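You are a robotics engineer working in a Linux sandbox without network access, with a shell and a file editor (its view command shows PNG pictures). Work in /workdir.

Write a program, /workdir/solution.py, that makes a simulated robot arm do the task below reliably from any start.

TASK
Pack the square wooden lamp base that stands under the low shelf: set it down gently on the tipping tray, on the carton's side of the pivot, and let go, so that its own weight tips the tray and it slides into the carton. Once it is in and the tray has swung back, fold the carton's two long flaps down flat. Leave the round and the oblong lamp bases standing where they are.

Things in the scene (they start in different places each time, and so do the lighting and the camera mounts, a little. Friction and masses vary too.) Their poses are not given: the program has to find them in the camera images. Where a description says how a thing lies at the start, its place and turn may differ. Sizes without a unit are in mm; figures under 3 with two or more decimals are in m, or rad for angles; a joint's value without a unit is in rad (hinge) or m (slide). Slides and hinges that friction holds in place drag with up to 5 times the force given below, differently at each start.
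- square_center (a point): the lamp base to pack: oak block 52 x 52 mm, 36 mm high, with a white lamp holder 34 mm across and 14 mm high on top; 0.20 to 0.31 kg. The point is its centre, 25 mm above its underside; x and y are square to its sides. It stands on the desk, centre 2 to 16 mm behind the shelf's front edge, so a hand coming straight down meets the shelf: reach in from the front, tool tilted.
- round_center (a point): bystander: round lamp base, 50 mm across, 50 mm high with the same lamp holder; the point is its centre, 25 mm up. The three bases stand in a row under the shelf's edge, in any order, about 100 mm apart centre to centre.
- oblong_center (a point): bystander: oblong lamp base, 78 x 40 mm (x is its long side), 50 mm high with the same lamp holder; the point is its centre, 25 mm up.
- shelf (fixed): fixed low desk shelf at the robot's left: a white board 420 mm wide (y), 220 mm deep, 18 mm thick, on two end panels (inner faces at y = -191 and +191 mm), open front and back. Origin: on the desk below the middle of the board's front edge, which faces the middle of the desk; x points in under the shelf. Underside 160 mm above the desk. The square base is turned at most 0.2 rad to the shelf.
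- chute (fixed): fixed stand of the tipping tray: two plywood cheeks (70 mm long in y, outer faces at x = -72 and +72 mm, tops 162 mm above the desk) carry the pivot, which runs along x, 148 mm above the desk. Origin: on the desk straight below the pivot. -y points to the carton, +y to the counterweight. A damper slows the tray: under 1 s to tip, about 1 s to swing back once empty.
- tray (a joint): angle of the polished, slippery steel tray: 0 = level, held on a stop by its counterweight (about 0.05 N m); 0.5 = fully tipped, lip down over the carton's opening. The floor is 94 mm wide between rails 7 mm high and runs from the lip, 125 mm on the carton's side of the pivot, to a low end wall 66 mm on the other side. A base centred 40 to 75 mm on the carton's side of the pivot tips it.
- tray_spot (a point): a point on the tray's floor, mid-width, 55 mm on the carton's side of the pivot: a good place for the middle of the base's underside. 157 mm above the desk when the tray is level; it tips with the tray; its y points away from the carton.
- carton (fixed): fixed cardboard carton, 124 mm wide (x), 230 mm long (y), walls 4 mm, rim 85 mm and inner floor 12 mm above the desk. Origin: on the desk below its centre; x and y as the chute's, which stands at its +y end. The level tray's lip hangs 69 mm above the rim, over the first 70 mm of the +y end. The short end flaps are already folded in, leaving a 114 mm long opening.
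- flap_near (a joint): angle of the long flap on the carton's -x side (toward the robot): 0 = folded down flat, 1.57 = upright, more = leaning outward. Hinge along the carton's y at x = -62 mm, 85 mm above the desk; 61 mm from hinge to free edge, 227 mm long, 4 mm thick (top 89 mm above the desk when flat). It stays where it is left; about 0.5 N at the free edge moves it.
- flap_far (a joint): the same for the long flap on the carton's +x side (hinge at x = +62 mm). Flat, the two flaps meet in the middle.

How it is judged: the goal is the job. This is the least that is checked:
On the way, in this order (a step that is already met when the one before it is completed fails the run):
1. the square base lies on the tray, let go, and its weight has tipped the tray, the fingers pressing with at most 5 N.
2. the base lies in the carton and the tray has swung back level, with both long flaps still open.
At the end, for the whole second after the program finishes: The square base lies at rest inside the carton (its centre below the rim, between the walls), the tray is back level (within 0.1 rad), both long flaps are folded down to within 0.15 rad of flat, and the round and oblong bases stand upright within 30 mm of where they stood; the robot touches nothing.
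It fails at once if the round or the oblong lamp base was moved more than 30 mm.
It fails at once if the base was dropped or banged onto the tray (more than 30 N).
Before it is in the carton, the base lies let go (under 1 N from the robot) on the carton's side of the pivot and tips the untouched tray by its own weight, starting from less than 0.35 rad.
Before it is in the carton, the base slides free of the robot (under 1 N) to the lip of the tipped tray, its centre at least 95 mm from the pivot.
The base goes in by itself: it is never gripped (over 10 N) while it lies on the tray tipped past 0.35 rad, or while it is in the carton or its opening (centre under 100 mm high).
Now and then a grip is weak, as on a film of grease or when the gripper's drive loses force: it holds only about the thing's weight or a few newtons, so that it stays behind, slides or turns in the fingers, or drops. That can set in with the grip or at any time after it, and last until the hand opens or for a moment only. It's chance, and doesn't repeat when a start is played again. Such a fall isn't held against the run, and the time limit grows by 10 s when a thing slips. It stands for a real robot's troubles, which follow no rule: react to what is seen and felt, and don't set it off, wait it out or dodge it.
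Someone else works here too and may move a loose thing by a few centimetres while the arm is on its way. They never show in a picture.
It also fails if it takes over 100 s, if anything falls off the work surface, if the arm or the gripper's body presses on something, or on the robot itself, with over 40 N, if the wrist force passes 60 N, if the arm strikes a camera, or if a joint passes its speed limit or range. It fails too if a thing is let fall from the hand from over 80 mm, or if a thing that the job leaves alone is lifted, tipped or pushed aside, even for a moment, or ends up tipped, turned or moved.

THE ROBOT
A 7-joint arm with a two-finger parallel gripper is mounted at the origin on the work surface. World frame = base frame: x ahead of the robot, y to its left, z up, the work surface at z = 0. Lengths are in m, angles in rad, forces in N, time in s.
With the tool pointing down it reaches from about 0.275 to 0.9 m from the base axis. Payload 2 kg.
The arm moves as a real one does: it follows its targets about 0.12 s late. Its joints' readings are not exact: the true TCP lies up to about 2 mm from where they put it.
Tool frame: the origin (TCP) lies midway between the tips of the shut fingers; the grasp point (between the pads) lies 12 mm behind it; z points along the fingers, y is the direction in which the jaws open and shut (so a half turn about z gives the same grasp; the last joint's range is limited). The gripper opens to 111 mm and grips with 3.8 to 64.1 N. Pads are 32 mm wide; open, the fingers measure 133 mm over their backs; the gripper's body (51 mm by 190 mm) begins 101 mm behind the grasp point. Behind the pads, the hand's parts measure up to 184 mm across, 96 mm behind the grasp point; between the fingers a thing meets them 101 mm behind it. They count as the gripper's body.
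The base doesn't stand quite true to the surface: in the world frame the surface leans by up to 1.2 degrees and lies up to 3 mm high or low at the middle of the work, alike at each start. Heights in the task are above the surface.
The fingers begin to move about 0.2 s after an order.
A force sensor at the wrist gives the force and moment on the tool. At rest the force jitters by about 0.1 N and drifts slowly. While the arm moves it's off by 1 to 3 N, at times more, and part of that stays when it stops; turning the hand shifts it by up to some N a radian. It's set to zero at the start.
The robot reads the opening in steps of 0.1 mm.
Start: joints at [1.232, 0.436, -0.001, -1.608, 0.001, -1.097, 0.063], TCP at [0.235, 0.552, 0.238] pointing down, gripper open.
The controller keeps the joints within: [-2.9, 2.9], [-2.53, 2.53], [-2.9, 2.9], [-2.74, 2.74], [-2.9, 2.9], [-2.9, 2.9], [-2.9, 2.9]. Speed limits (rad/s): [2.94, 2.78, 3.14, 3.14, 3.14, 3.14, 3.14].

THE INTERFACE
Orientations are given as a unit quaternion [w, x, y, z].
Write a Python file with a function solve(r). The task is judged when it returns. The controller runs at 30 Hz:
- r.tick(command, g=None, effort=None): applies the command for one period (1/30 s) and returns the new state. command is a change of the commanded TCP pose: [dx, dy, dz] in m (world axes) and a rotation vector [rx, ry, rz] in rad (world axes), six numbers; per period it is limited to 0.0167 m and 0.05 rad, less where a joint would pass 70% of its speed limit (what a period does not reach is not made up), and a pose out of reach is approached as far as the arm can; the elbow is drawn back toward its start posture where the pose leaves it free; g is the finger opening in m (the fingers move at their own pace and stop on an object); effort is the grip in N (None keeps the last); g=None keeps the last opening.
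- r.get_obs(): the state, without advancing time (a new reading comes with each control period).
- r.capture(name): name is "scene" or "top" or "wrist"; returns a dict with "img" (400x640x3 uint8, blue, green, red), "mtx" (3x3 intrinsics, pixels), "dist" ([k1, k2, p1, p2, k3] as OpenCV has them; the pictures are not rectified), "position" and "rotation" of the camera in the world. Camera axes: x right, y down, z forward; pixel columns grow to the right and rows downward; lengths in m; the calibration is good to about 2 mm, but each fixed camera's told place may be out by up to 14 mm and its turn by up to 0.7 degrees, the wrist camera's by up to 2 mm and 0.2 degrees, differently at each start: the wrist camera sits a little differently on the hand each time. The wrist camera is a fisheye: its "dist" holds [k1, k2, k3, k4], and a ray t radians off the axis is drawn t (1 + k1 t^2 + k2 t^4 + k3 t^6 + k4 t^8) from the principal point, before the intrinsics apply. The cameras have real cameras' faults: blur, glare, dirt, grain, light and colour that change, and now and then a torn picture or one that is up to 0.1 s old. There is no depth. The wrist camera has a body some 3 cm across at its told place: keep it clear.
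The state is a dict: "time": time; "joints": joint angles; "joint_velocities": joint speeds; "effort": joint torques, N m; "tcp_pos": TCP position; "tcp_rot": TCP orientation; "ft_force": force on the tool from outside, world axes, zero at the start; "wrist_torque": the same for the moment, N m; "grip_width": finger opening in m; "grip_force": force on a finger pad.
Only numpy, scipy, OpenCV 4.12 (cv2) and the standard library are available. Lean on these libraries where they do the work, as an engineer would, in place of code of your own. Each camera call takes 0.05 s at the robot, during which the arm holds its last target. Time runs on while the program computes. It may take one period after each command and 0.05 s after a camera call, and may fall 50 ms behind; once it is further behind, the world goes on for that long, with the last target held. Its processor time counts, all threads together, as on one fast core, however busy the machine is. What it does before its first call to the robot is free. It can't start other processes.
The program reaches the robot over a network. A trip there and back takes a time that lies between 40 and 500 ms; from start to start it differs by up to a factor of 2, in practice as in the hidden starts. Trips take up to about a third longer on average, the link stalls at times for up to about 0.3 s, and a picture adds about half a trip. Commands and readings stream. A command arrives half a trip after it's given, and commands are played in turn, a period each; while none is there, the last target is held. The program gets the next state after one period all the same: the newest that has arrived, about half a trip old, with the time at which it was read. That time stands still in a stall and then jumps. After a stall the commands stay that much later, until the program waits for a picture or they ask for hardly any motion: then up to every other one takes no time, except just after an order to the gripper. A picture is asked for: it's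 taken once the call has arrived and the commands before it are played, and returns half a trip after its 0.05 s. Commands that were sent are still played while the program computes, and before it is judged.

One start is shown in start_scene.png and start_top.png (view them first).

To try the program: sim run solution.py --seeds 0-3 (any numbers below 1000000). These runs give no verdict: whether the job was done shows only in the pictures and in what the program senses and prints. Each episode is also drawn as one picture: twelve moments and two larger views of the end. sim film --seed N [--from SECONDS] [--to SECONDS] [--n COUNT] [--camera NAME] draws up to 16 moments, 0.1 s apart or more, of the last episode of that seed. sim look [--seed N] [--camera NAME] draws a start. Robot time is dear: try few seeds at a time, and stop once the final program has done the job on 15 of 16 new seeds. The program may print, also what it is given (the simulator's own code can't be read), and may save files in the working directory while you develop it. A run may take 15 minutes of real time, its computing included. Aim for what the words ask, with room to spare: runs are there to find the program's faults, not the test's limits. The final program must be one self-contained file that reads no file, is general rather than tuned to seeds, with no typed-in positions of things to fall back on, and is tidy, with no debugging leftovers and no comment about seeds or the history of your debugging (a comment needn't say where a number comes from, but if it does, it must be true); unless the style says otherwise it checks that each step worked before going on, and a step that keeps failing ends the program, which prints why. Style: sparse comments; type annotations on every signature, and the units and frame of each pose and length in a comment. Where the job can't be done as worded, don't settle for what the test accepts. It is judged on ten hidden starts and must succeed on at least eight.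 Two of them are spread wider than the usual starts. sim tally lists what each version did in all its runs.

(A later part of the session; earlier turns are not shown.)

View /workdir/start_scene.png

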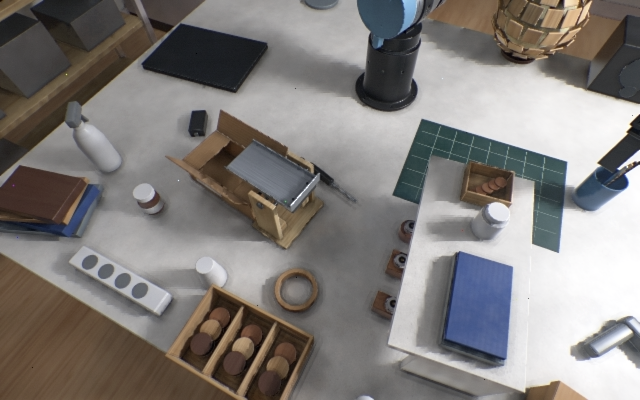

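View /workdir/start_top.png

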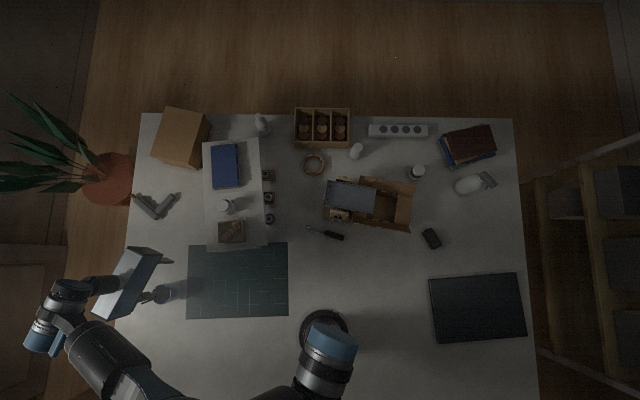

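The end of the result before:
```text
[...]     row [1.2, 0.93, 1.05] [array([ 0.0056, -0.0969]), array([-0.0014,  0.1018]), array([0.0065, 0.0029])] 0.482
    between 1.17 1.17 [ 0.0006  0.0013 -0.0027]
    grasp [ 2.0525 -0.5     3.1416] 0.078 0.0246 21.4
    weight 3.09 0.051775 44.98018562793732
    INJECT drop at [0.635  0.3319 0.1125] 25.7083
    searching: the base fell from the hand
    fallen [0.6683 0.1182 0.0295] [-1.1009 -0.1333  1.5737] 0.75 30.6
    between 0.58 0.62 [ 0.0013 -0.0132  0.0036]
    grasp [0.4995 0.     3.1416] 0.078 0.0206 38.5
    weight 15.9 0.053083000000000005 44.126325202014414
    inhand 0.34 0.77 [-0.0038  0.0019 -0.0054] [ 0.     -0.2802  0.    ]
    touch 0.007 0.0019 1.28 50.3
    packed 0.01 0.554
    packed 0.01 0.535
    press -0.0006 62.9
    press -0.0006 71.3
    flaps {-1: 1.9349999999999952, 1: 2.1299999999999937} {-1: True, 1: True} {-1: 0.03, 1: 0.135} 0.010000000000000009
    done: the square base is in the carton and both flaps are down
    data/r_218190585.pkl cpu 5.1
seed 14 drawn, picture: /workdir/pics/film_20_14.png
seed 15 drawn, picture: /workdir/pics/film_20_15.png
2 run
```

```bash
cd /workdir; python3 dev/show.py data/r_218188352.pkl 8,10,11,12,13,14; cp a.png b.png; python3 dev/show.py data/r_218190585.pkl 8,9,10,11,12,13,14,17;  python3 dev/log.py data/r_218190585.pkl 36.5 42 4
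```

View /workdir/a.png

View /workdir/b.png

```text
36.61 [0.672  0.1205 0.072 ] [ 0.3 -0.4  0.7] [ 0.03  0.01 -0.01] 0.078 0.0 
36.76 [0.6718 0.1204 0.0717] [ 0.3 -0.4  0.7] [ 0.03  0.01 -0.01] 0.078 0.0 
36.89 [0.6716 0.1205 0.0714] [ 0.5 -0.5  0.6] [ 0.03  0.01 -0.01] 0.078 0.0 
37.00 [0.6714 0.1204 0.0712] [ 0.4 -0.8  0.5] [ 0.04  0.   -0.01] 0.078 0.0 
37.18 [0.6706 0.1194 0.068 ] [ 0.4 -0.9  0.8] [ 0.02  0.01 -0.03] 0.078 0.0 
37.26 [0.6701 0.1199 0.064 ] [ 0.7 -0.4  0.1] [ 0.06  0.02 -0.03] 0.078 0.0 
37.42 [0.6692 0.1202 0.0506] [ 0.7 -0.4  0.3] [ 0.03  0.03 -0.02] 0.078 0.0 
37.48 [0.6691 0.1203 0.0464] [ 0.4 -0.9  0.7] [ 0.03  0.01 -0.02] 0.078 0.0 
37.61 [0.6693 0.1202 0.0358] [ 1.3 -0.5  0.8] [ 0.03  0.01 -0.03] 0.078 0.0 
38.56 [0.6691 0.1195 0.0216] [-3.5 -0.2 13.5] [-0.2   0.7  -0.13] 0.0779 6.4 
38.67 [0.6691 0.1195 0.0215] [-3.6 -0.3 13.4] [-0.19  0.7  -0.14] 0.0779 6.4 
38.86 [0.6691 0.1196 0.0216] [-3.6 -0.2 13.4] [-0.2   0.7  -0.13] 0.0779 6.4 
38.96 [0.6691 0.1195 0.0215] [-3.5 -0.2 13.4] [-0.18  0.71 -0.13] 0.0779 6.4 
39.12 [0.6691 0.1195 0.0215] [-3.4 -0.6 13.5] [-0.27  0.7  -0.15] 0.0779 6.5 
39.21 [0.6691 0.1196 0.0215] [-3.4 -0.4 13.4] [-0.25  0.7  -0.14] 0.0779 6.4 
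39.28 [0.6691 0.1196 0.0215] [-3.4 -0.3 13.6] [-0.25  0.7  -0.15] 0.0779 6.4 
39.50 [0.6709 0.1195 0.0216] [-0.6 -1.6  9.9] [-0.41  0.14 -0.06] 0.0531 45.1 
39.63 [0.6709 0.1195 0.0216] [-0.6 -0.9 11.2] [-0.29  0.12 -0.05] 0.0531 45.6 
39.77 [0.6709 0.1195 0.0216] [-0.3 -1.  10.6] [-0.29  0.03 -0.04] 0.0531 45.4 
39.92 [0.6709 0.1195 0.0217] [ 0.  -0.9 10.3] [-0.27 -0.03 -0.03] 0.0531 45.3 
40.04 [0.6709 0.1194 0.0217] [ 0.2 -0.8 10.1] [-0.24 -0.06 -0.03] 0.0531 45.2 
40.19 [0.6709 0.1195 0.0216] [ 0.4 -1.  10.1] [-0.26 -0.11 -0.03] 0.0531 45.1 
40.27 [0.6709 0.1194 0.0217] [ 0.2 -1.  10.1] [-0.27 -0.07 -0.03] 0.0531 45.2 
40.40 [0.6709 0.1195 0.0217] [ 1.2 -1.1  6.8] [-0.19 -0.23 -0.01] 0.0531 44.7 
40.56 [0.6693 0.12   0.0225] [ 0.8 -0.7 -2.6] [ 0.06  0.04 -0.03] 0.0531 44.1 
40.70 [0.6684 0.1199 0.0265] [ 1.  -0.5 -2.8] [-0.01  0.06 -0.03] 0.0531 44.1 
40.86 [0.6689 0.1198 0.0291] [ 0.7 -0.8 -2. ] [-0.01  0.06 -0.03] 0.0531 44.1 
40.94 [0.669  0.1198 0.0291] [ 1.  -0.7 -2.3] [-0.01  0.06 -0.03] 0.0531 44.1 
41.08 [0.6692 0.1199 0.0291] [ 0.9 -0.7 -2.6] [-0.01  0.05 -0.04] 0.0531 44.1 
41.17 [0.6693 0.1199 0.0291] [ 0.9 -0.7 -2.6] [-0.01  0.06 -0.03] 0.0531 44.1 
41.37 [0.6695 0.1199 0.029 ] [ 1.  -0.7 -2.5] [-0.01  0.06 -0.03] 0.0531 44.1 
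41.51 [0.6697 0.12   0.0291] [ 0.8 -0.6 -2.5] [-0.01  0.05 -0.03] 0.0531 44.1 
41.62 [0.6699 0.12   0.0294] [ 0.8 -0.3 -2.3] [-0.01  0.06 -0.03] 0.0531 44.1 
41.77 [0.6695 0.1199 0.0307] [ 1.1 -0.7 -3.1] [-0.01  0.03 -0.02] 0.0531 44.1 
41.89 [0.6679 0.1196 0.0372] [ 0.2 -0.8 -3.1] [-0.02  0.09 -0.03] 0.0531 44.1 
42.00 [0.6688 0.1198 0.0498] [ 0.5 -1.  -2.5] [ 0.    0.05 -0.03] 0.0531 44.1
```

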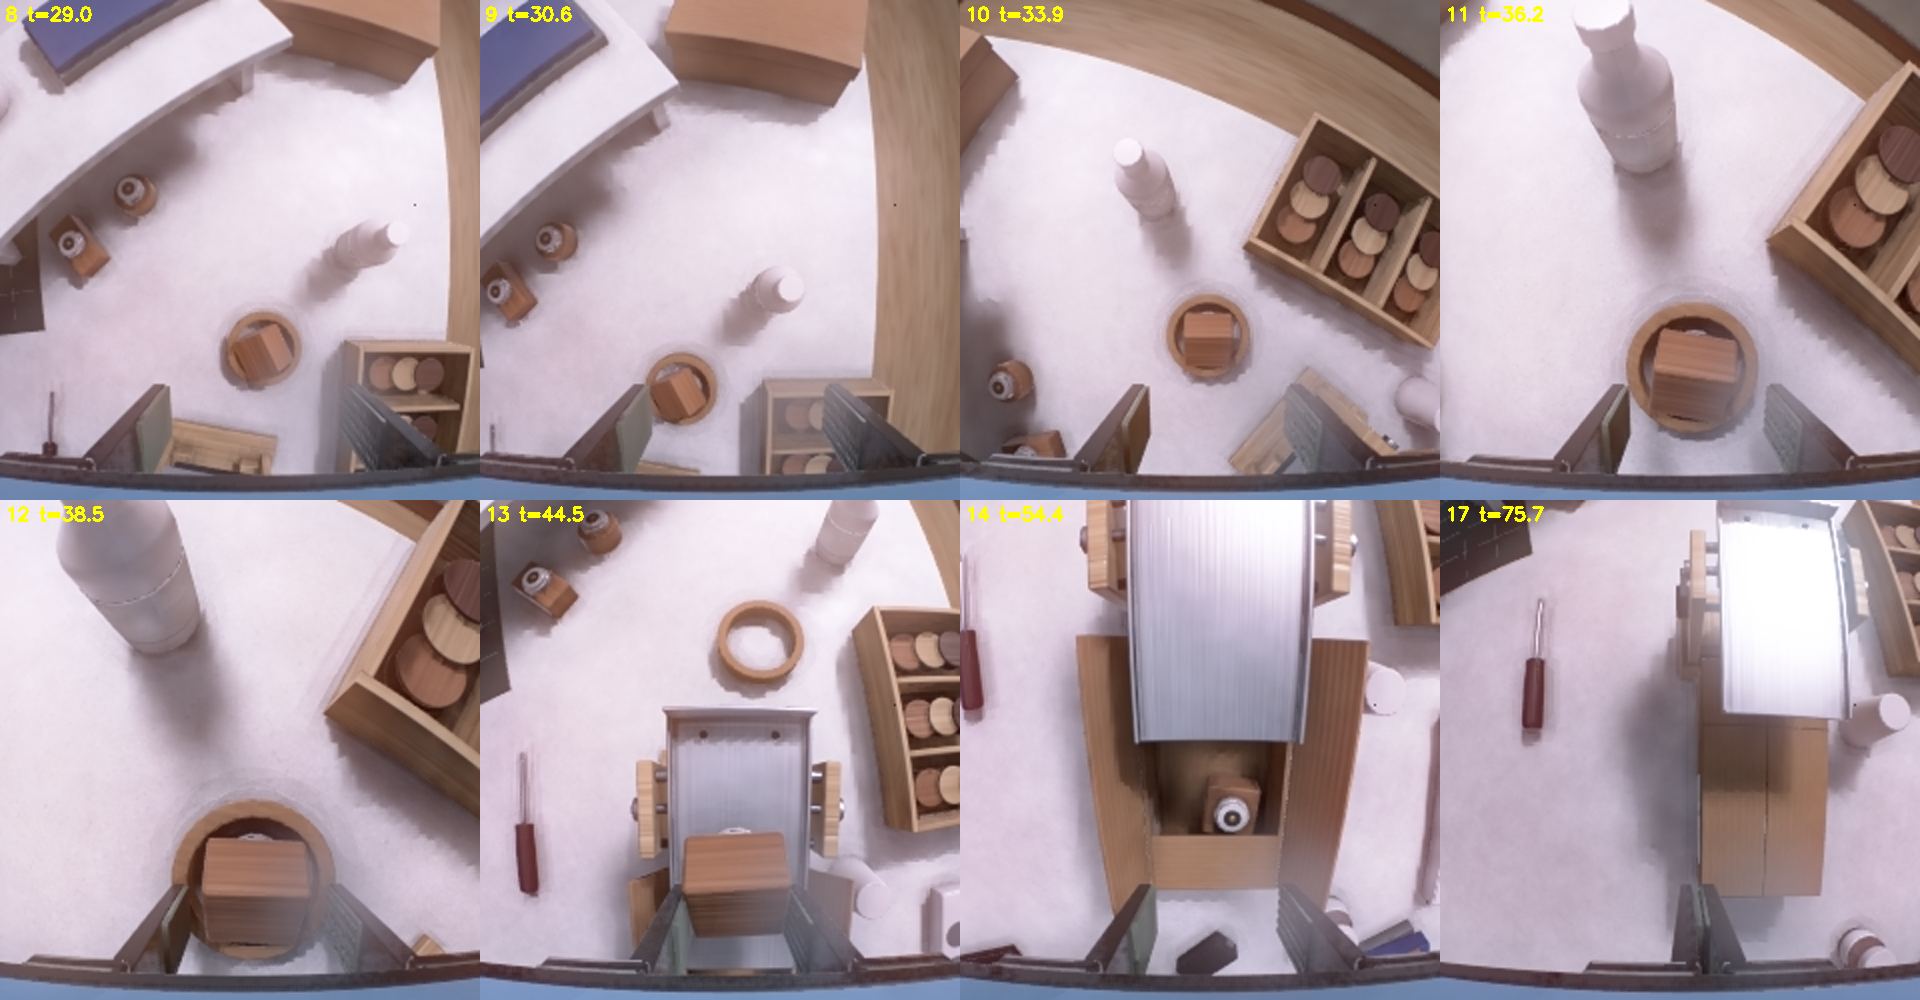

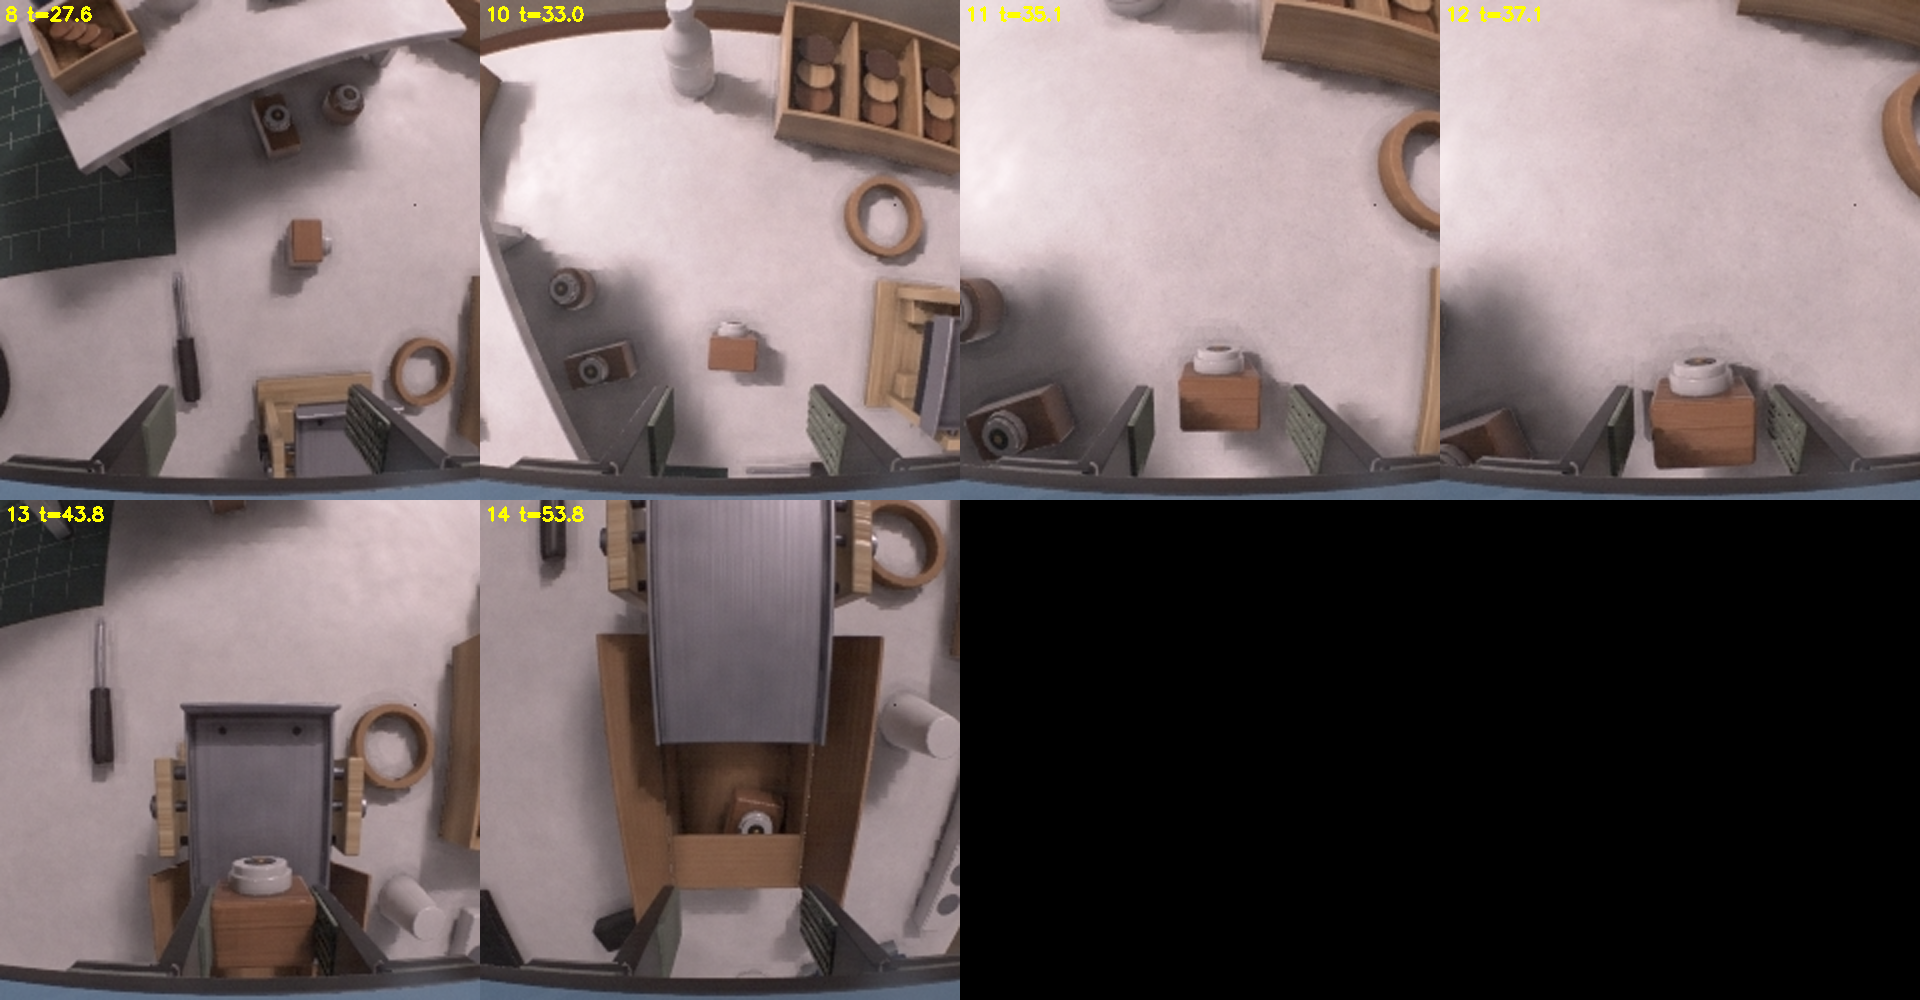

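```bash
cd /workdir; PYTHONPATH=dev python3 - <<'E'
from ed import *
rep("(0.008 if axes[2, 2] > 0.7 else 0.003)","(0.008 if abs(axes[2, 2]) > 0.7 else 0.014)")
rep("if score > plain + 0.2 else held","if score > max(plain + 0.2, 0.75) else held")
rep("""        for _ in range(3):
            arm.move(spot.raised(-0.009), speed""","""        lowest = spot.raised(self.cell.chute.at([0, TRAY_SPOT, TRAY_FLOOR])[2] - spot.p[2])  # fingertips on the tray
        for _ in range(3):
            arm.move(lowest, speed""")
save()
E
cat > dev/t7.py <<'E'
from dbg import *
sys.path.insert(0,'/workdir')
import solution as V
for f,ids in (('218141550',(8,9)),('218137566',(8,9)),('218188352',(8,9)),('218190585',(8,9)),('217917183',(21,22))):
    P,L,d=pickle.load(open(f'data/r_{f}.pkl','rb'));W=[mk(V,c) for c in P]
    cell=V.Cell(*[V.Pose(d[k][0],Rot.from_rotvec(d[k][1])) for k in ('desk','shelf','chute')])
    b,*o=V.find_row(W[:2],cell);vs=[W[i] for i in ids]
    near=(vs[0].tcp.p+vs[1].tcp.p)/2+cell.shelf.R.apply([.13,0,0])
    p,s=V.find_fallen(vs,cell,o,near);q,s2=V.find_fallen(vs,cell,o+[p],near);print(round(s,2),'neg',round(s2,2),ps(q))
    q,s2=V.find_fallen(W[1:4],cell,o+[b],cell.chute.at([0,-.05,0]));print('   chute neg',round(s2,2),cell.chute.local(q.p))
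E
python3 dev/t7.py | grep -v row
cat > dev/ic.py <<'E'
import sys; sys.path.insert(0,'/workdir/dev')
import inj,numpy as np,solution as S
C=[]
fc=S.fit_cell
def f(*a):
    C.append(fc(*a)); return C[-1]
S.fit_cell=f
solve=inj.make(lambda o:o['tcp_pos'][2]>0.2 and C[-1].chute.local(o['tcp_pos'])[1]<Y,8)
Y=0.16
E
sed 's/Y=0.16/Y=0.07/' dev/ic.py > dev/id.py
(sim run dev/ic.py --seeds 16;  sim run dev/id.py --seeds 17-18) | cut -c1-220 | grep -v "desk'"
```

```text
0.87 neg 0.81 [0.5277 0.0408 0.0338] [ 2.9472 -0.0996  1.8517]
   chute neg 0.4 [-0.0772 -0.0646  0.031 ]
0.83 neg 0.76 [0.8019 0.113  0.0326] [-1.6322 -0.0216  1.835 ]
   chute neg 0.46 [-0.0896 -0.1248  0.0316]
0.96 neg 0.69 [ 0.5037 -0.0222  0.0313] [-3.141  -0.1532  1.8982]
   chute neg 0.36 [ 0.0751 -0.1915  0.0282]
0.75 neg 0.69 [0.6993 0.136  0.0304] [2.0575 0.1279 1.5995]
   chute neg 0.42 [ 0.1256 -0.118   0.03  ]
0.88 neg 0.58 [0.4242 0.0024 0.0295] [ 3.0173 -0.0424  1.826 ]
   chute neg 0.7 [ 0.071  -0.1259  0.0311]
seed 16: ran (35.19 s, 3.02 s of it while the program computed)
  peaks (forces smoothed over 0.04 s; joint_speed as a share of its limit): {'wrist_N': 3.59, 'joint_speed': 0.43}
  printed:
    row [0.94, 0.89, 0.8] [array([0.0132, 0.1057]), array([0.0047, 0.0001]), array([ 0.0083, -0.0994])] 0.126
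    row [1.04, 0.7, 0.82] [array([0.0133, 0.1043]), array([0.0047, 0.0001]), array([ 0.0069, -0.1009])] 0.093
    row [1.05, 0.85, 0.81] [array([0.0139, 0.1047]), array([ 0.005 , -0.0018]), array([ 0.0088, -0.102 ])] 0.114
    between 1.08 1.1 [-0.0004 -0.0004 -0.0008]
    grasp [ 1.6845 -0.75    3.1416] 0.078 0.021 21.2
    weight 2.65 0.051884000000000007 44.9248731136322
    INJECT drop at [0.4421 0.0889 0.2326] 26.6083
    searching: the base fell from the hand
    fallen [ 0.5715 -0.2849  0.035 ] [-1.6397 -0.2368  1.6294] 0.64 32.8
    stopped: there is no room for the hand around the square base
    data/r_218285287.pkl cpu 4.5
seed 16 drawn, picture: /workdir/pics/film_21_16.png
1 run
seed 17: ran (32.65 s, 3.22 s of it while the program computed)
  peaks (forces smoothed over 0.04 s; joint_speed as a share of its limit): {'wrist_N': 3.69, 'joint_speed': 0.42}
  printed:
    row [0.92, 0.93, 1.05] [array([-0.0012, -0.0028]), array([0.0113, 0.0958]), array([ 0.0065, -0.1003])] 0.466
    row [1.06, 0.7, 0.99] [array([-0.0007, -0.0037]), array([0.0113, 0.0958]), array([ 0.0058, -0.1018])] 0.492
    row [1.23, 1.12, 1.03] [array([-0.0012, -0.0029]), array([0.0109, 0.0956]), array([ 0.007 , -0.1012])] 0.472
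    between 1.02 1.03 [ 0.0004  0.0003 -0.0005]
    grasp [ 2.0432 -0.4     3.1416] 0.078 0.0229 19.8
    weight 2.28 0.051884000000000007 44.941304326057434
    INJECT drop at [ 0.493  -0.0447  0.2299] 25.15
    searching: the base fell from the hand
    fallen [ 0.3916 -0.2777  0.0362] [ 1.5131  0.1406 -2.9734] 0.64 30.3
    stopped: there is no room for the hand around the square base
    data/r_218308977.pkl cpu 4.1
seed 18: ran (29.54 s, 3.85 s of it while the program computed)
  peaks (forces smoothed over 0.04 s; joint_speed as a share of its limit): {'wrist_N': 2.36, 'joint_speed': 0.4}
  printed:
    row [0.43, 0.74, 0.8] [array([0.0718, 0.1642]), array([0.0124, 0.0967]), array([0.0088, 0.0027])] 0.494
    looking again: square base not found (match 0.43)
    row [0.48, 0.75, 0.8] [array([0.0774, 0.1645]), array([0.0126, 0.0964]), array([0.0088, 0.0016])] 0.418
    looking again: square base not found (match 0.48)
    row [0.54, 0.79, 0.81] [array([ 0.0116, -0.1029]), array([0.0127, 0.0956]), array([0.0094, 0.0023])] 0.512
    looking again: square base not found (match 0.54)
    stopped: the scene could not be made out
    data/r_218307545.pkl cpu 4.6
seed 17 drawn, picture: /workdir/pics/film_23_17.png
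seed 18 drawn, picture: /workdir/pics/film_23_18.png
2 run
```

```bash
cd /workdir; python3 dev/show.py data/r_218285287.pkl 8,9;cp a.png c.png; python3 dev/show.py data/r_218308977.pkl 8,9;  python3 -c "
import cv2,numpy as np
cv2.imwrite('b.png',np.hstack([cv2.imread('c.png')[:,:960],cv2.imread('a.png')[:,:960]]))"; python3 dev/show.py data/r_218307545.pkl 0,1,4,5,8,9,2,3
```

View /workdir/a.png

View /workdir/b.png

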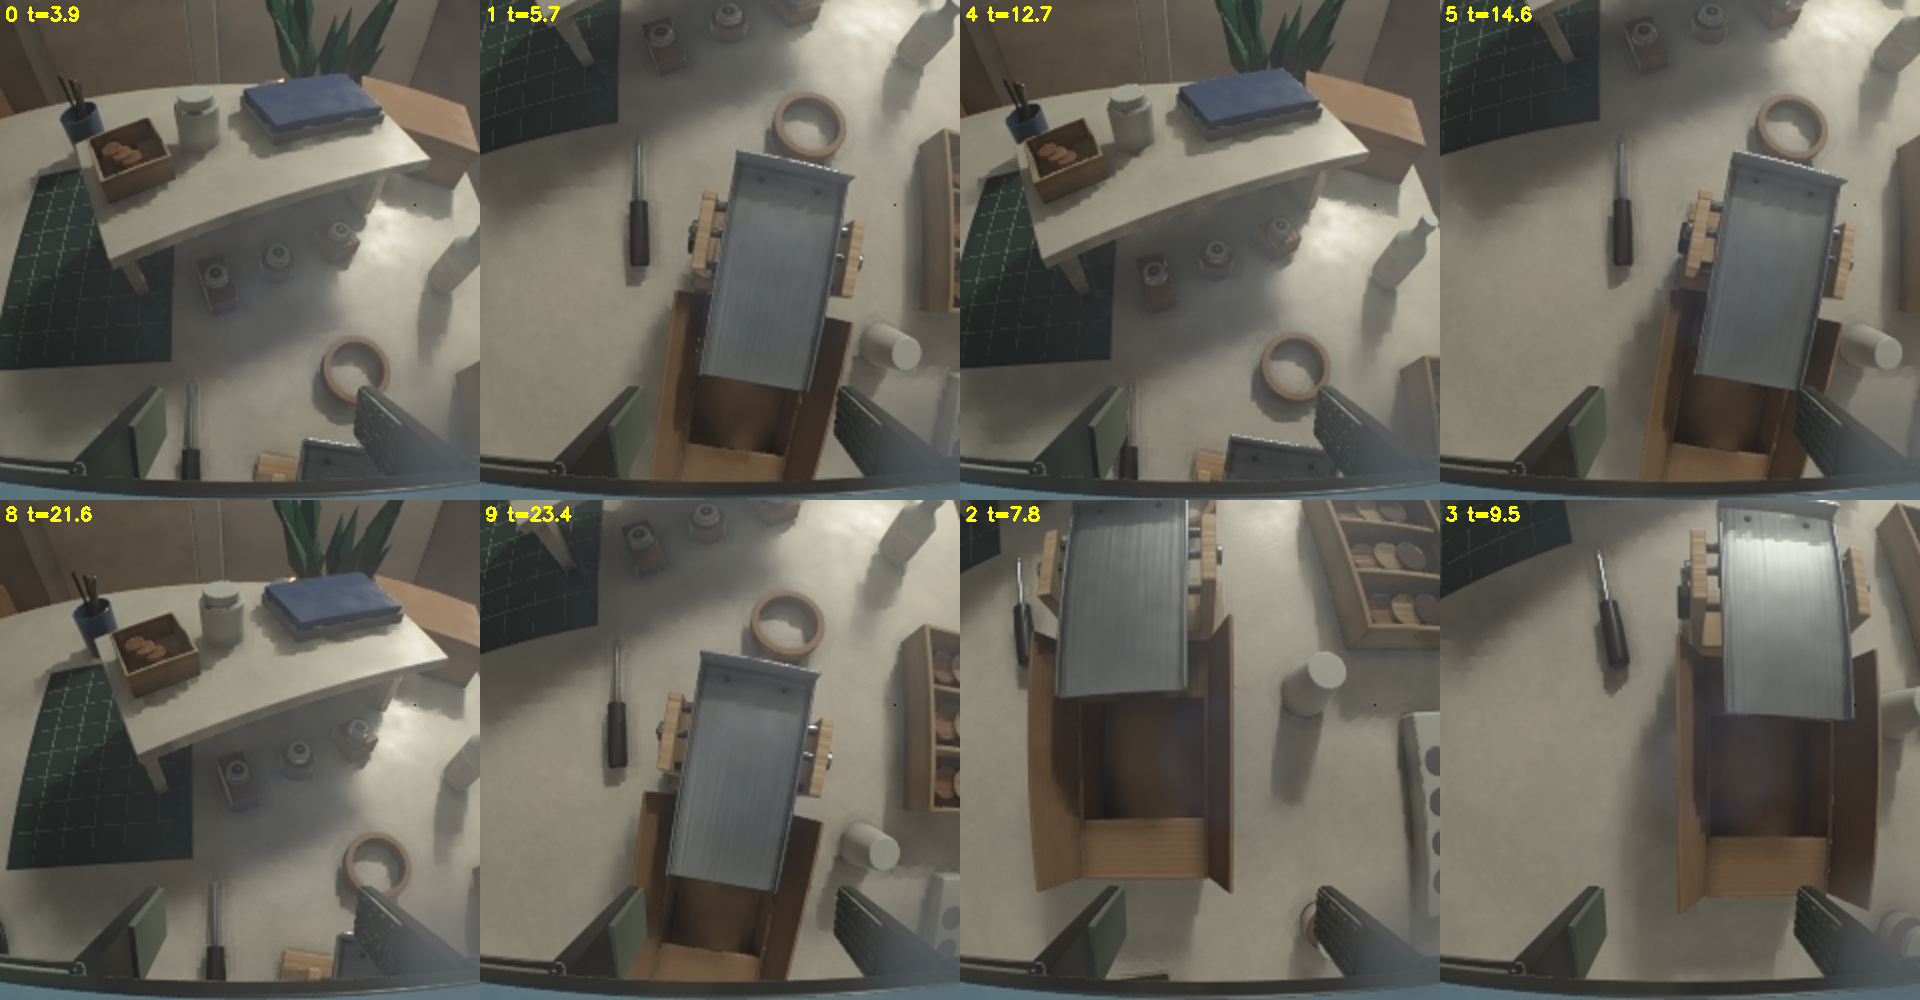

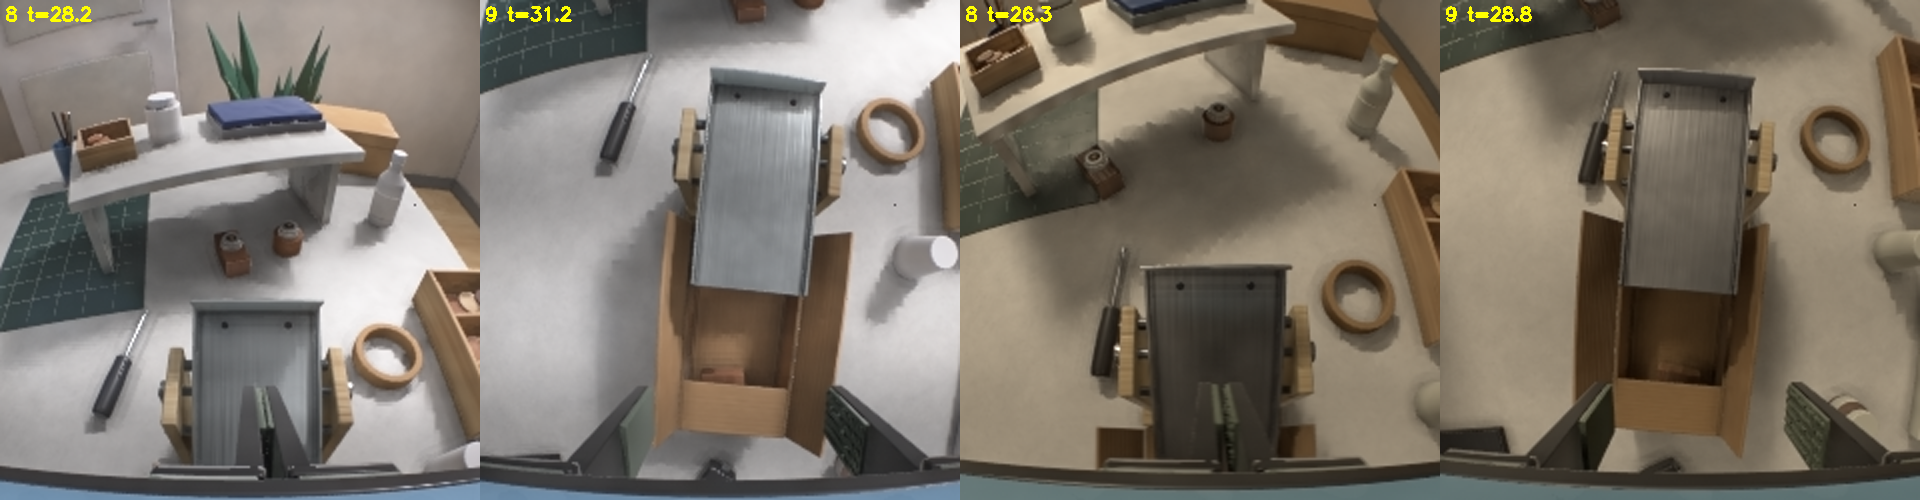

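```bash
cd /workdir; PYTHONPATH=dev python3 - <<'E'
from ed import *
rep("floor = 1e-4 + 4 *","floor = FL + 4 *")
rep("GRIP_FORCE = 45.0\n","GRIP_FORCE = 45.0\nFL = 1e-4\n")
rep("from dataclasses","from copy import copy\nfrom dataclasses")
rep('''    def project(self, points''','''    def without(self, boxes: list[Box]) -> View:
        """The same picture with these things masked out as well."""
        view = copy(self)
        view.mask = self.mask.copy()
        for thing in boxes:
            outline = self.project(thing.pose.at(box(thing.low, thing.high, 0.02)[:, 0]))
            cv2.fillConvexPoly(view.mask, cv2.convexHull(outline.round().astype(np.int32)), 0)
        view.edges = self.edges * view.mask[..., None]
        return view

    def project(self, points''')
between("def colour_match(","def underside(",'''def colour_match(views: list[View], base: Pose) -> float:
    """From 0 to 1: how well the block shows wood and the holder's top doesn't, for a world pose."""
    spots = []
    for axis, sign, u, v in product(range(3), (-1, 1), (-0.6, 0, 0.6), (-0.6, 0, 0.6)):
        normal, on_holder = sign * np.eye(3)[axis], axis == 2 and sign == 1
        half = (0.012, 0.012, BASE_HEIGHT - BLOCK_HEIGHT / 2) if on_holder else (BLOCK / 2, BLOCK / 2, BLOCK_HEIGHT / 2)
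        spots.append([*np.insert([u, v], axis, sign) * half, *normal, not on_holder])
    spots = np.array(spots)
    points, normals = base.at(spots[:, :3]), base.R.apply(spots[:, 3:6])
    total = weight = 0.0
    for view in views:
        sight = view.camera.p - points
        pixels = view.project(points)[None]
        facing, seen = np.maximum((sight * normals).sum(1) / np.linalg.norm(sight, axis=1), 0), sample(view.mask, pixels)[0]
        wood = np.clip(sample(view.wood, pixels)[0] / 0.3, 0, 1)
        total += (facing * seen * (1 - abs(wood - spots[:, 6]))).sum()
        weight += (facing * (0.4 + 0.6 * seen)).sum()
    return float(total / weight)


def woodiness(views: list[View], place: Array) -> float:
    """From 0 to 1: how much wood colour shows around a world point (m), in the views that see it."""
    points = place + np.array(list(product((-0.015, 0, 0.015), (-0.015, 0, 0.015), (-0.015, 0))))
    pixels = [view.project(points)[None] for view in views]
    seen = np.array([sample(view.mask, at) for view, at in zip(views, pixels)])
    wood = np.array([np.clip(sample(view.wood, at) / 0.3, 0, 1) for view, at in zip(views, pixels)])
    return float((wood * seen).sum() / (seen.sum() + 1))


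''')
between("def find_fallen(","def find_in_hand(",'''def find_fallen(views: list[View], earlier: list[View], cell: Cell, bystanders: list[Pose], near: Array) -> tuple[Pose, float]:
    """The square base on any of its faces, on the desk or the tray, around the world point near (m).

    Wood that the earlier views showed too counts for less, except in the row under the shelf.
    """
    window, hidden = (near[0] - 0.25, near[0] + 0.25, near[1] - 0.25, near[1] + 0.2), fixtures(cell)
    views_at = {0.0: [view.without(hidden) for view in views], TRAY_FLOOR: views}
    earlier = [view.without(hidden) for view in earlier]

    def judged(guess: Pose, floor: float, reach: Any, rounds: int) -> tuple[float, Pose, float]:
        pose, score = refine(views_at[floor], SQUARE, guess, reach, rounds)
        score *= colour_match(views_at[floor], pose)
        x, y, _ = cell.shelf.local(pose.p)
        if not floor and (x < -0.07 or abs(y) > 0.19):
            score *= 1 - 0.7 * woodiness(earlier, pose.p)
        sunk = cell.on_desk(pose, floor).p[2] - underside(pose)
        return score - 15 * max(abs(sunk) - 0.004, 0), pose, floor

    fits = []
    for floor, floor_views in views_at.items():
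        sweep = Sweep(floor_views, window, 0.0025, cell.on_desk(placed(*near), floor).p[2])
        x, y, _ = cell.chute.local(sweep.points).T
        free = (abs(x) < 0.04) & (y > -0.11) & (y < 0.06) if floor else (abs(x) > 0.08) | (y > 0.08) | (y < -0.3)
        for other in bystanders:
            free &= np.linalg.norm(sweep.points - other.p, axis=1) > 0.045
        gate = np.clip(cv2.GaussianBlur(sweep.plane(0.036)[1], (0, 0), 6) / 0.2, 0.3, 1) * free.reshape(sweep.x.shape)
        for roll, height, span in ((0, 0.018, np.pi / 2), (np.pi / 2, 0.026, 2 * np.pi), (np.pi, 0.032, np.pi / 2)):
            lying = Pose(height * UP, Rot.from_euler("x", roll))
            for guess in sweep.peaks(moved(SQUARE, lying), np.arange(0, span, 0.157), 1 if floor else 6, gate):
                fits.append(judged(cell.on_desk(guess, floor) * lying, floor, (0.006, 0.006, 0.006, 0.15, 0.15, 0.15), 10))
    fits.sort(key=lambda fit: -fit[0])
    finer = [judged(pose, floor, (0.005, 0.005, 0.005, 0.3, 0.3, 0.3), 40) for _, pose, floor in fits[:4]]
    score, pose, _ = max(finer + fits, key=lambda fit: fit[0])
    return pose, score


''')
save()
E
cat > dev/t7.py <<'E'
from dbg import *
sys.path.insert(0,'/workdir')
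import solution as V
I=[]
for f,ids in (('218141550',(8,9)),('218137566',(8,9)),('218188352',(8,9)),('218190585',(8,9)),('217917183',(21,22)),('218285287',(9,10)),('218308977',(9,10))):
    P,L,d=pickle.load(open(f'data/r_{f}.pkl','rb'));W=[mk(V,c) for c in P]
    cell=V.Cell(*[V.Pose(d[k][0],Rot.from_rotvec(d[k][1])) for k in ('desk','shelf','chute')])
    b,*o=V.find_row(W[:2],cell);vs=[W[i] for i in ids]
    near=(vs[0].tcp.p+vs[1].tcp.p)/2+cell.shelf.R.apply([.13,0,0]);t=time.time()
    p,s=V.find_fallen(vs,W[:4],cell,o,near);t=time.time()-t;q,s2=V.find_fallen(vs,W[:4],cell,o+[p],near);print(round(s,2),ps(p),'neg',round(s2,2),ps(q),t)
    q,s2=V.find_fallen(W[2:4],W[:2],cell,o+[b],cell.chute.at([0,-.05,0]));print('   chute neg',round(s2,2),cell.chute.local(q.p))
    I.append(draw(V,vs[0].without(V.fixtures(cell)),[(V.SQUARE,p)],(200,20,240,250),2))
I.append(draw(V,W[0].without(V.fixtures(cell)),[],(200,20,240,250),2))
cv2.imwrite('a.png',np.vstack([np.hstack(I[:4]),np.hstack(I[4:])]))
E
python3 dev/t7.py | grep -v row
cat > dev/t8.py <<'E'
from dbg import *
sys.path.insert(0,'/workdir')
import solution as V,io,contextlib
from multiprocessing import Pool
def job(a):
    f,fl=a;V.FL=fl
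    P,L,d=pickle.load(open(f,'rb'));W=[mk(V,c) for c in P[:7]]
    cell=V.Cell(*[V.Pose(d[k][0],Rot.from_rotvec(d[k][1])) for k in ('desk','shelf','chute')])
    o=io.StringIO()
    with contextlib.redirect_stdout(o):
        try: V.find_row(W[:2],cell)
        except V.Failure: pass
    return o.getvalue().replace('array','')[4:48]
F=sorted(glob.glob('data/r_*'))
with Pool(4) as p:
    R=[p.map(job,[(f,fl) for f in F]) for fl in (1e-4,2e-5,5e-6)]
for f,*r in zip(F,*R): print(f[-10:-4],*r,sep=' | ')
E
python3 dev/t8.py
```

View /workdir/a.png

```text
0.85 [0.6642 0.2534 0.015 ] [ 0.3305 -0.0104 -0.0169] neg 0.3 [0.7152 0.016  0.0167] [ 1.4105  0.3134 -0.227 ] 0.8869926929473877
   chute neg 0.28 [0.1553 0.0285 0.0258]
0.81 [0.6419 0.1959 0.0249] [ 1.5627 -0.1321  3.0674] neg 0.44 [0.543  0.0628 0.1674] [ 1.4478  0.1562 -0.0319] 0.8688552379608154
   chute neg 0.32 [ 0.2454 -0.0909  0.0357]
0.97 [0.5336 0.1663 0.0187] [-1.4885  0.0572  1.6181] neg 0.36 [0.235  0.121  0.0138] [ 0.0392 -0.0957  0.13  ] 0.8598389625549316
   chute neg 0.3 [0.2403 0.0743 0.035 ]
0.56 [0.6681 0.1183 0.0296] [-1.0972 -0.1339  1.5727] neg 0.44 [0.6993 0.136  0.0304] [2.0575 0.1279 1.5995] 0.9065141677856445
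   chute neg 0.24 [0.2142 0.0816 0.0388]
0.64 [0.4838 0.2335 0.0084] [-0.0569 -0.0483  0.1317] neg 0.58 [0.3501 0.1782 0.0106] [-0.0096  0.3772  0.0012] 0.9044601917266846
   chute neg 0.35 [0.212  0.0772 0.0307]
0.45 [ 0.4743 -0.1697  0.167 ] [1.4756 0.0565 0.0925] neg 0.41 [ 0.5202 -0.1733  0.1755] [ 1.4918  0.1041 -0.2411] 0.9343733787536621
   chute neg 0.28 [0.1718 0.1173 0.0316]
0.37 [ 0.6901 -0.051   0.0225] [ 0.0119 -0.1784  0.1291] neg 0.36 [ 0.3432 -0.0635  0.0253] [ 1.3152 -0.1803  0.3313] 0.8871617317199707
   chute neg 0.25 [0.1821 0.1006 0.0336]
436355 | [0.92, 0.97, 0.99] [([0.0087, 0.0967]), ([ 0 | [0.92, 0.98, 1.0] [([0.0087, 0.0967]), ([ 0. | [0.92, 0.98, 1.0] [([0.0087, 0.0967]), ([ 0.
436615 | [0.82, 0.7, 0.88] [([ 0.0033, -0.0016]), ([  | [0.83, 0.7, 0.88] [([ 0.0033, -0.0016]), ([  | [0.83, 0.7, 0.89] [([ 0.0033, -0.0016]), ([ 
735218 | [0.91, 0.74, 0.93] [([0.0125, 0.1036]), ([ 0 | [0.91, 0.74, 0.93] [([0.0125, 0.1036]), ([ 0 | [0.91, 0.74, 0.93] [([0.0125, 0.1036]), ([ 0
735552 | [0.77, 0.9, 0.95] [([ 0.0069, -0.1013]), ([0 | [0.77, 0.9, 0.96] [([ 0.0069, -0.1013]), ([0 | [0.77, 0.9, 0.96] [([ 0.0069, -0.1013]), ([0
735668 | [0.96, 0.91, 0.93] [([ 0.0108, -0.0968]), ([ | [0.96, 0.91, 0.94] [([ 0.0108, -0.0968]), ([ | [0.96, 0.91, 0.94] [([ 0.0108, -0.0968]), ([
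735831 | [1.0, 0.85, 1.04] [([0.009 , 0.1066]), ([ 0. | [1.0, 0.86, 1.04] [([0.009 , 0.1066]), ([ 0. | [1.0, 0.86, 1.04] [([0.009 , 0.1066]), ([ 0.
836058 | [0.61, 0.65, 0.83] [([ 0.0145, -0.0934]), ([ | [0.63, 0.67, 0.84] [([ 0.0143, -0.0937]), ([ | [0.63, 0.67, 0.85] [([ 0.0143, -0.0937]), ([
836686 | [0.83, 0.88, 0.77] [([0.0112, 0.0005]), ([ 0 | [0.83, 0.88, 0.77] [([0.0112, 0.0005]), ([ 0 | [0.83, 0.88, 0.77] [([0.0112, 0.0005]), ([ 0
838100 | [1.0, 0.99, 1.08] [([0.0101, 0.0991]), ([ 0. | [1.0, 1.0, 1.08] [([0.0101, 0.0991]), ([ 0.0 | [1.0, 1.0, 1.08] [([0.0101, 0.0991]), ([ 0.0
846380 | [0.8, 0.83, 0.86] [([0.0049, 0.1019]), ([ 0. | [0.8, 0.83, 0.87] [([0.0049, 0.1019]), ([ 0. | [0.8, 0.83, 0.87] [([0.0049, 0.1019]), ([ 0.
874079 | [0.97, 0.85, 1.01] [([0.0096, 0.1053]), ([ 0 | [0.98, 0.85, 1.01] [([0.0096, 0.1053]), ([ 0 | [0.98, 0.85, 1.01] [([0.0096, 0.1053]), ([ 0
917183 | [1.02, 0.9, 0.98] [([ 0.0097, -0.0007]), ([  | [1.02, 0.91, 0.98] [([ 0.0097, -0.0007]), ([ | [1.03, 0.91, 0.98] [([ 0.0097, -0.0007]), ([
137566 | [0.91, 0.89, 0.94] [([ 0.0132, -0.0987]), ([ | [0.92, 0.9, 0.94] [([ 0.0132, -0.0987]), ([0 | [0.92, 0.9, 0.94] [([ 0.0132, -0.0987]), ([0
141550 | [0.8, 0.88, 0.92] [([ 0.0129, -0.0945]), ([  | [0.8, 0.88, 0.92] [([ 0.0129, -0.0945]), ([  | [0.8, 0.88, 0.92] [([ 0.0129, -0.0945]), ([ 
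188352 | [0.86, 0.89, 0.81] [([0.0052, 0.1006]), ([ 0 | [0.86, 0.89, 0.81] [([0.0052, 0.1006]), ([ 0 | [0.86, 0.89, 0.81] [([0.0052, 0.1006]), ([ 0
190585 | [0.68, 0.84, 0.83] [([ 0.0076, -0.0925]), ([ | [0.68, 0.84, 0.84] [([ 0.0076, -0.0925]), ([ | [0.68, 0.84, 0.84] [([ 0.0076, -0.0925]), ([
285287 | [0.94, 0.89, 0.8] [([0.0132, 0.1057]), ([0.0 | [0.94, 0.9, 0.8] [([0.0132, 0.1057]), ([0.00 | [0.95, 0.9, 0.8] [([0.0132, 0.1057]), ([0.00
307545 | [0.43, 0.75, 0.8] [([0.0714, 0.1641]), ([0.0 | [0.43, 0.77, 0.83] [([0.0718, 0.1641]), ([0. | [0.43, 0.77, 0.83] [([0.0718, 0.1641]), ([0.
308977 | [0.92, 0.93, 1.05] [([-0.0012, -0.0028]), ([ | [0.92, 0.93, 1.05] [([-0.0012, -0.0028]), ([ | [0.92, 0.93, 1.05] [([-0.0012, -0.0028]), ([
```

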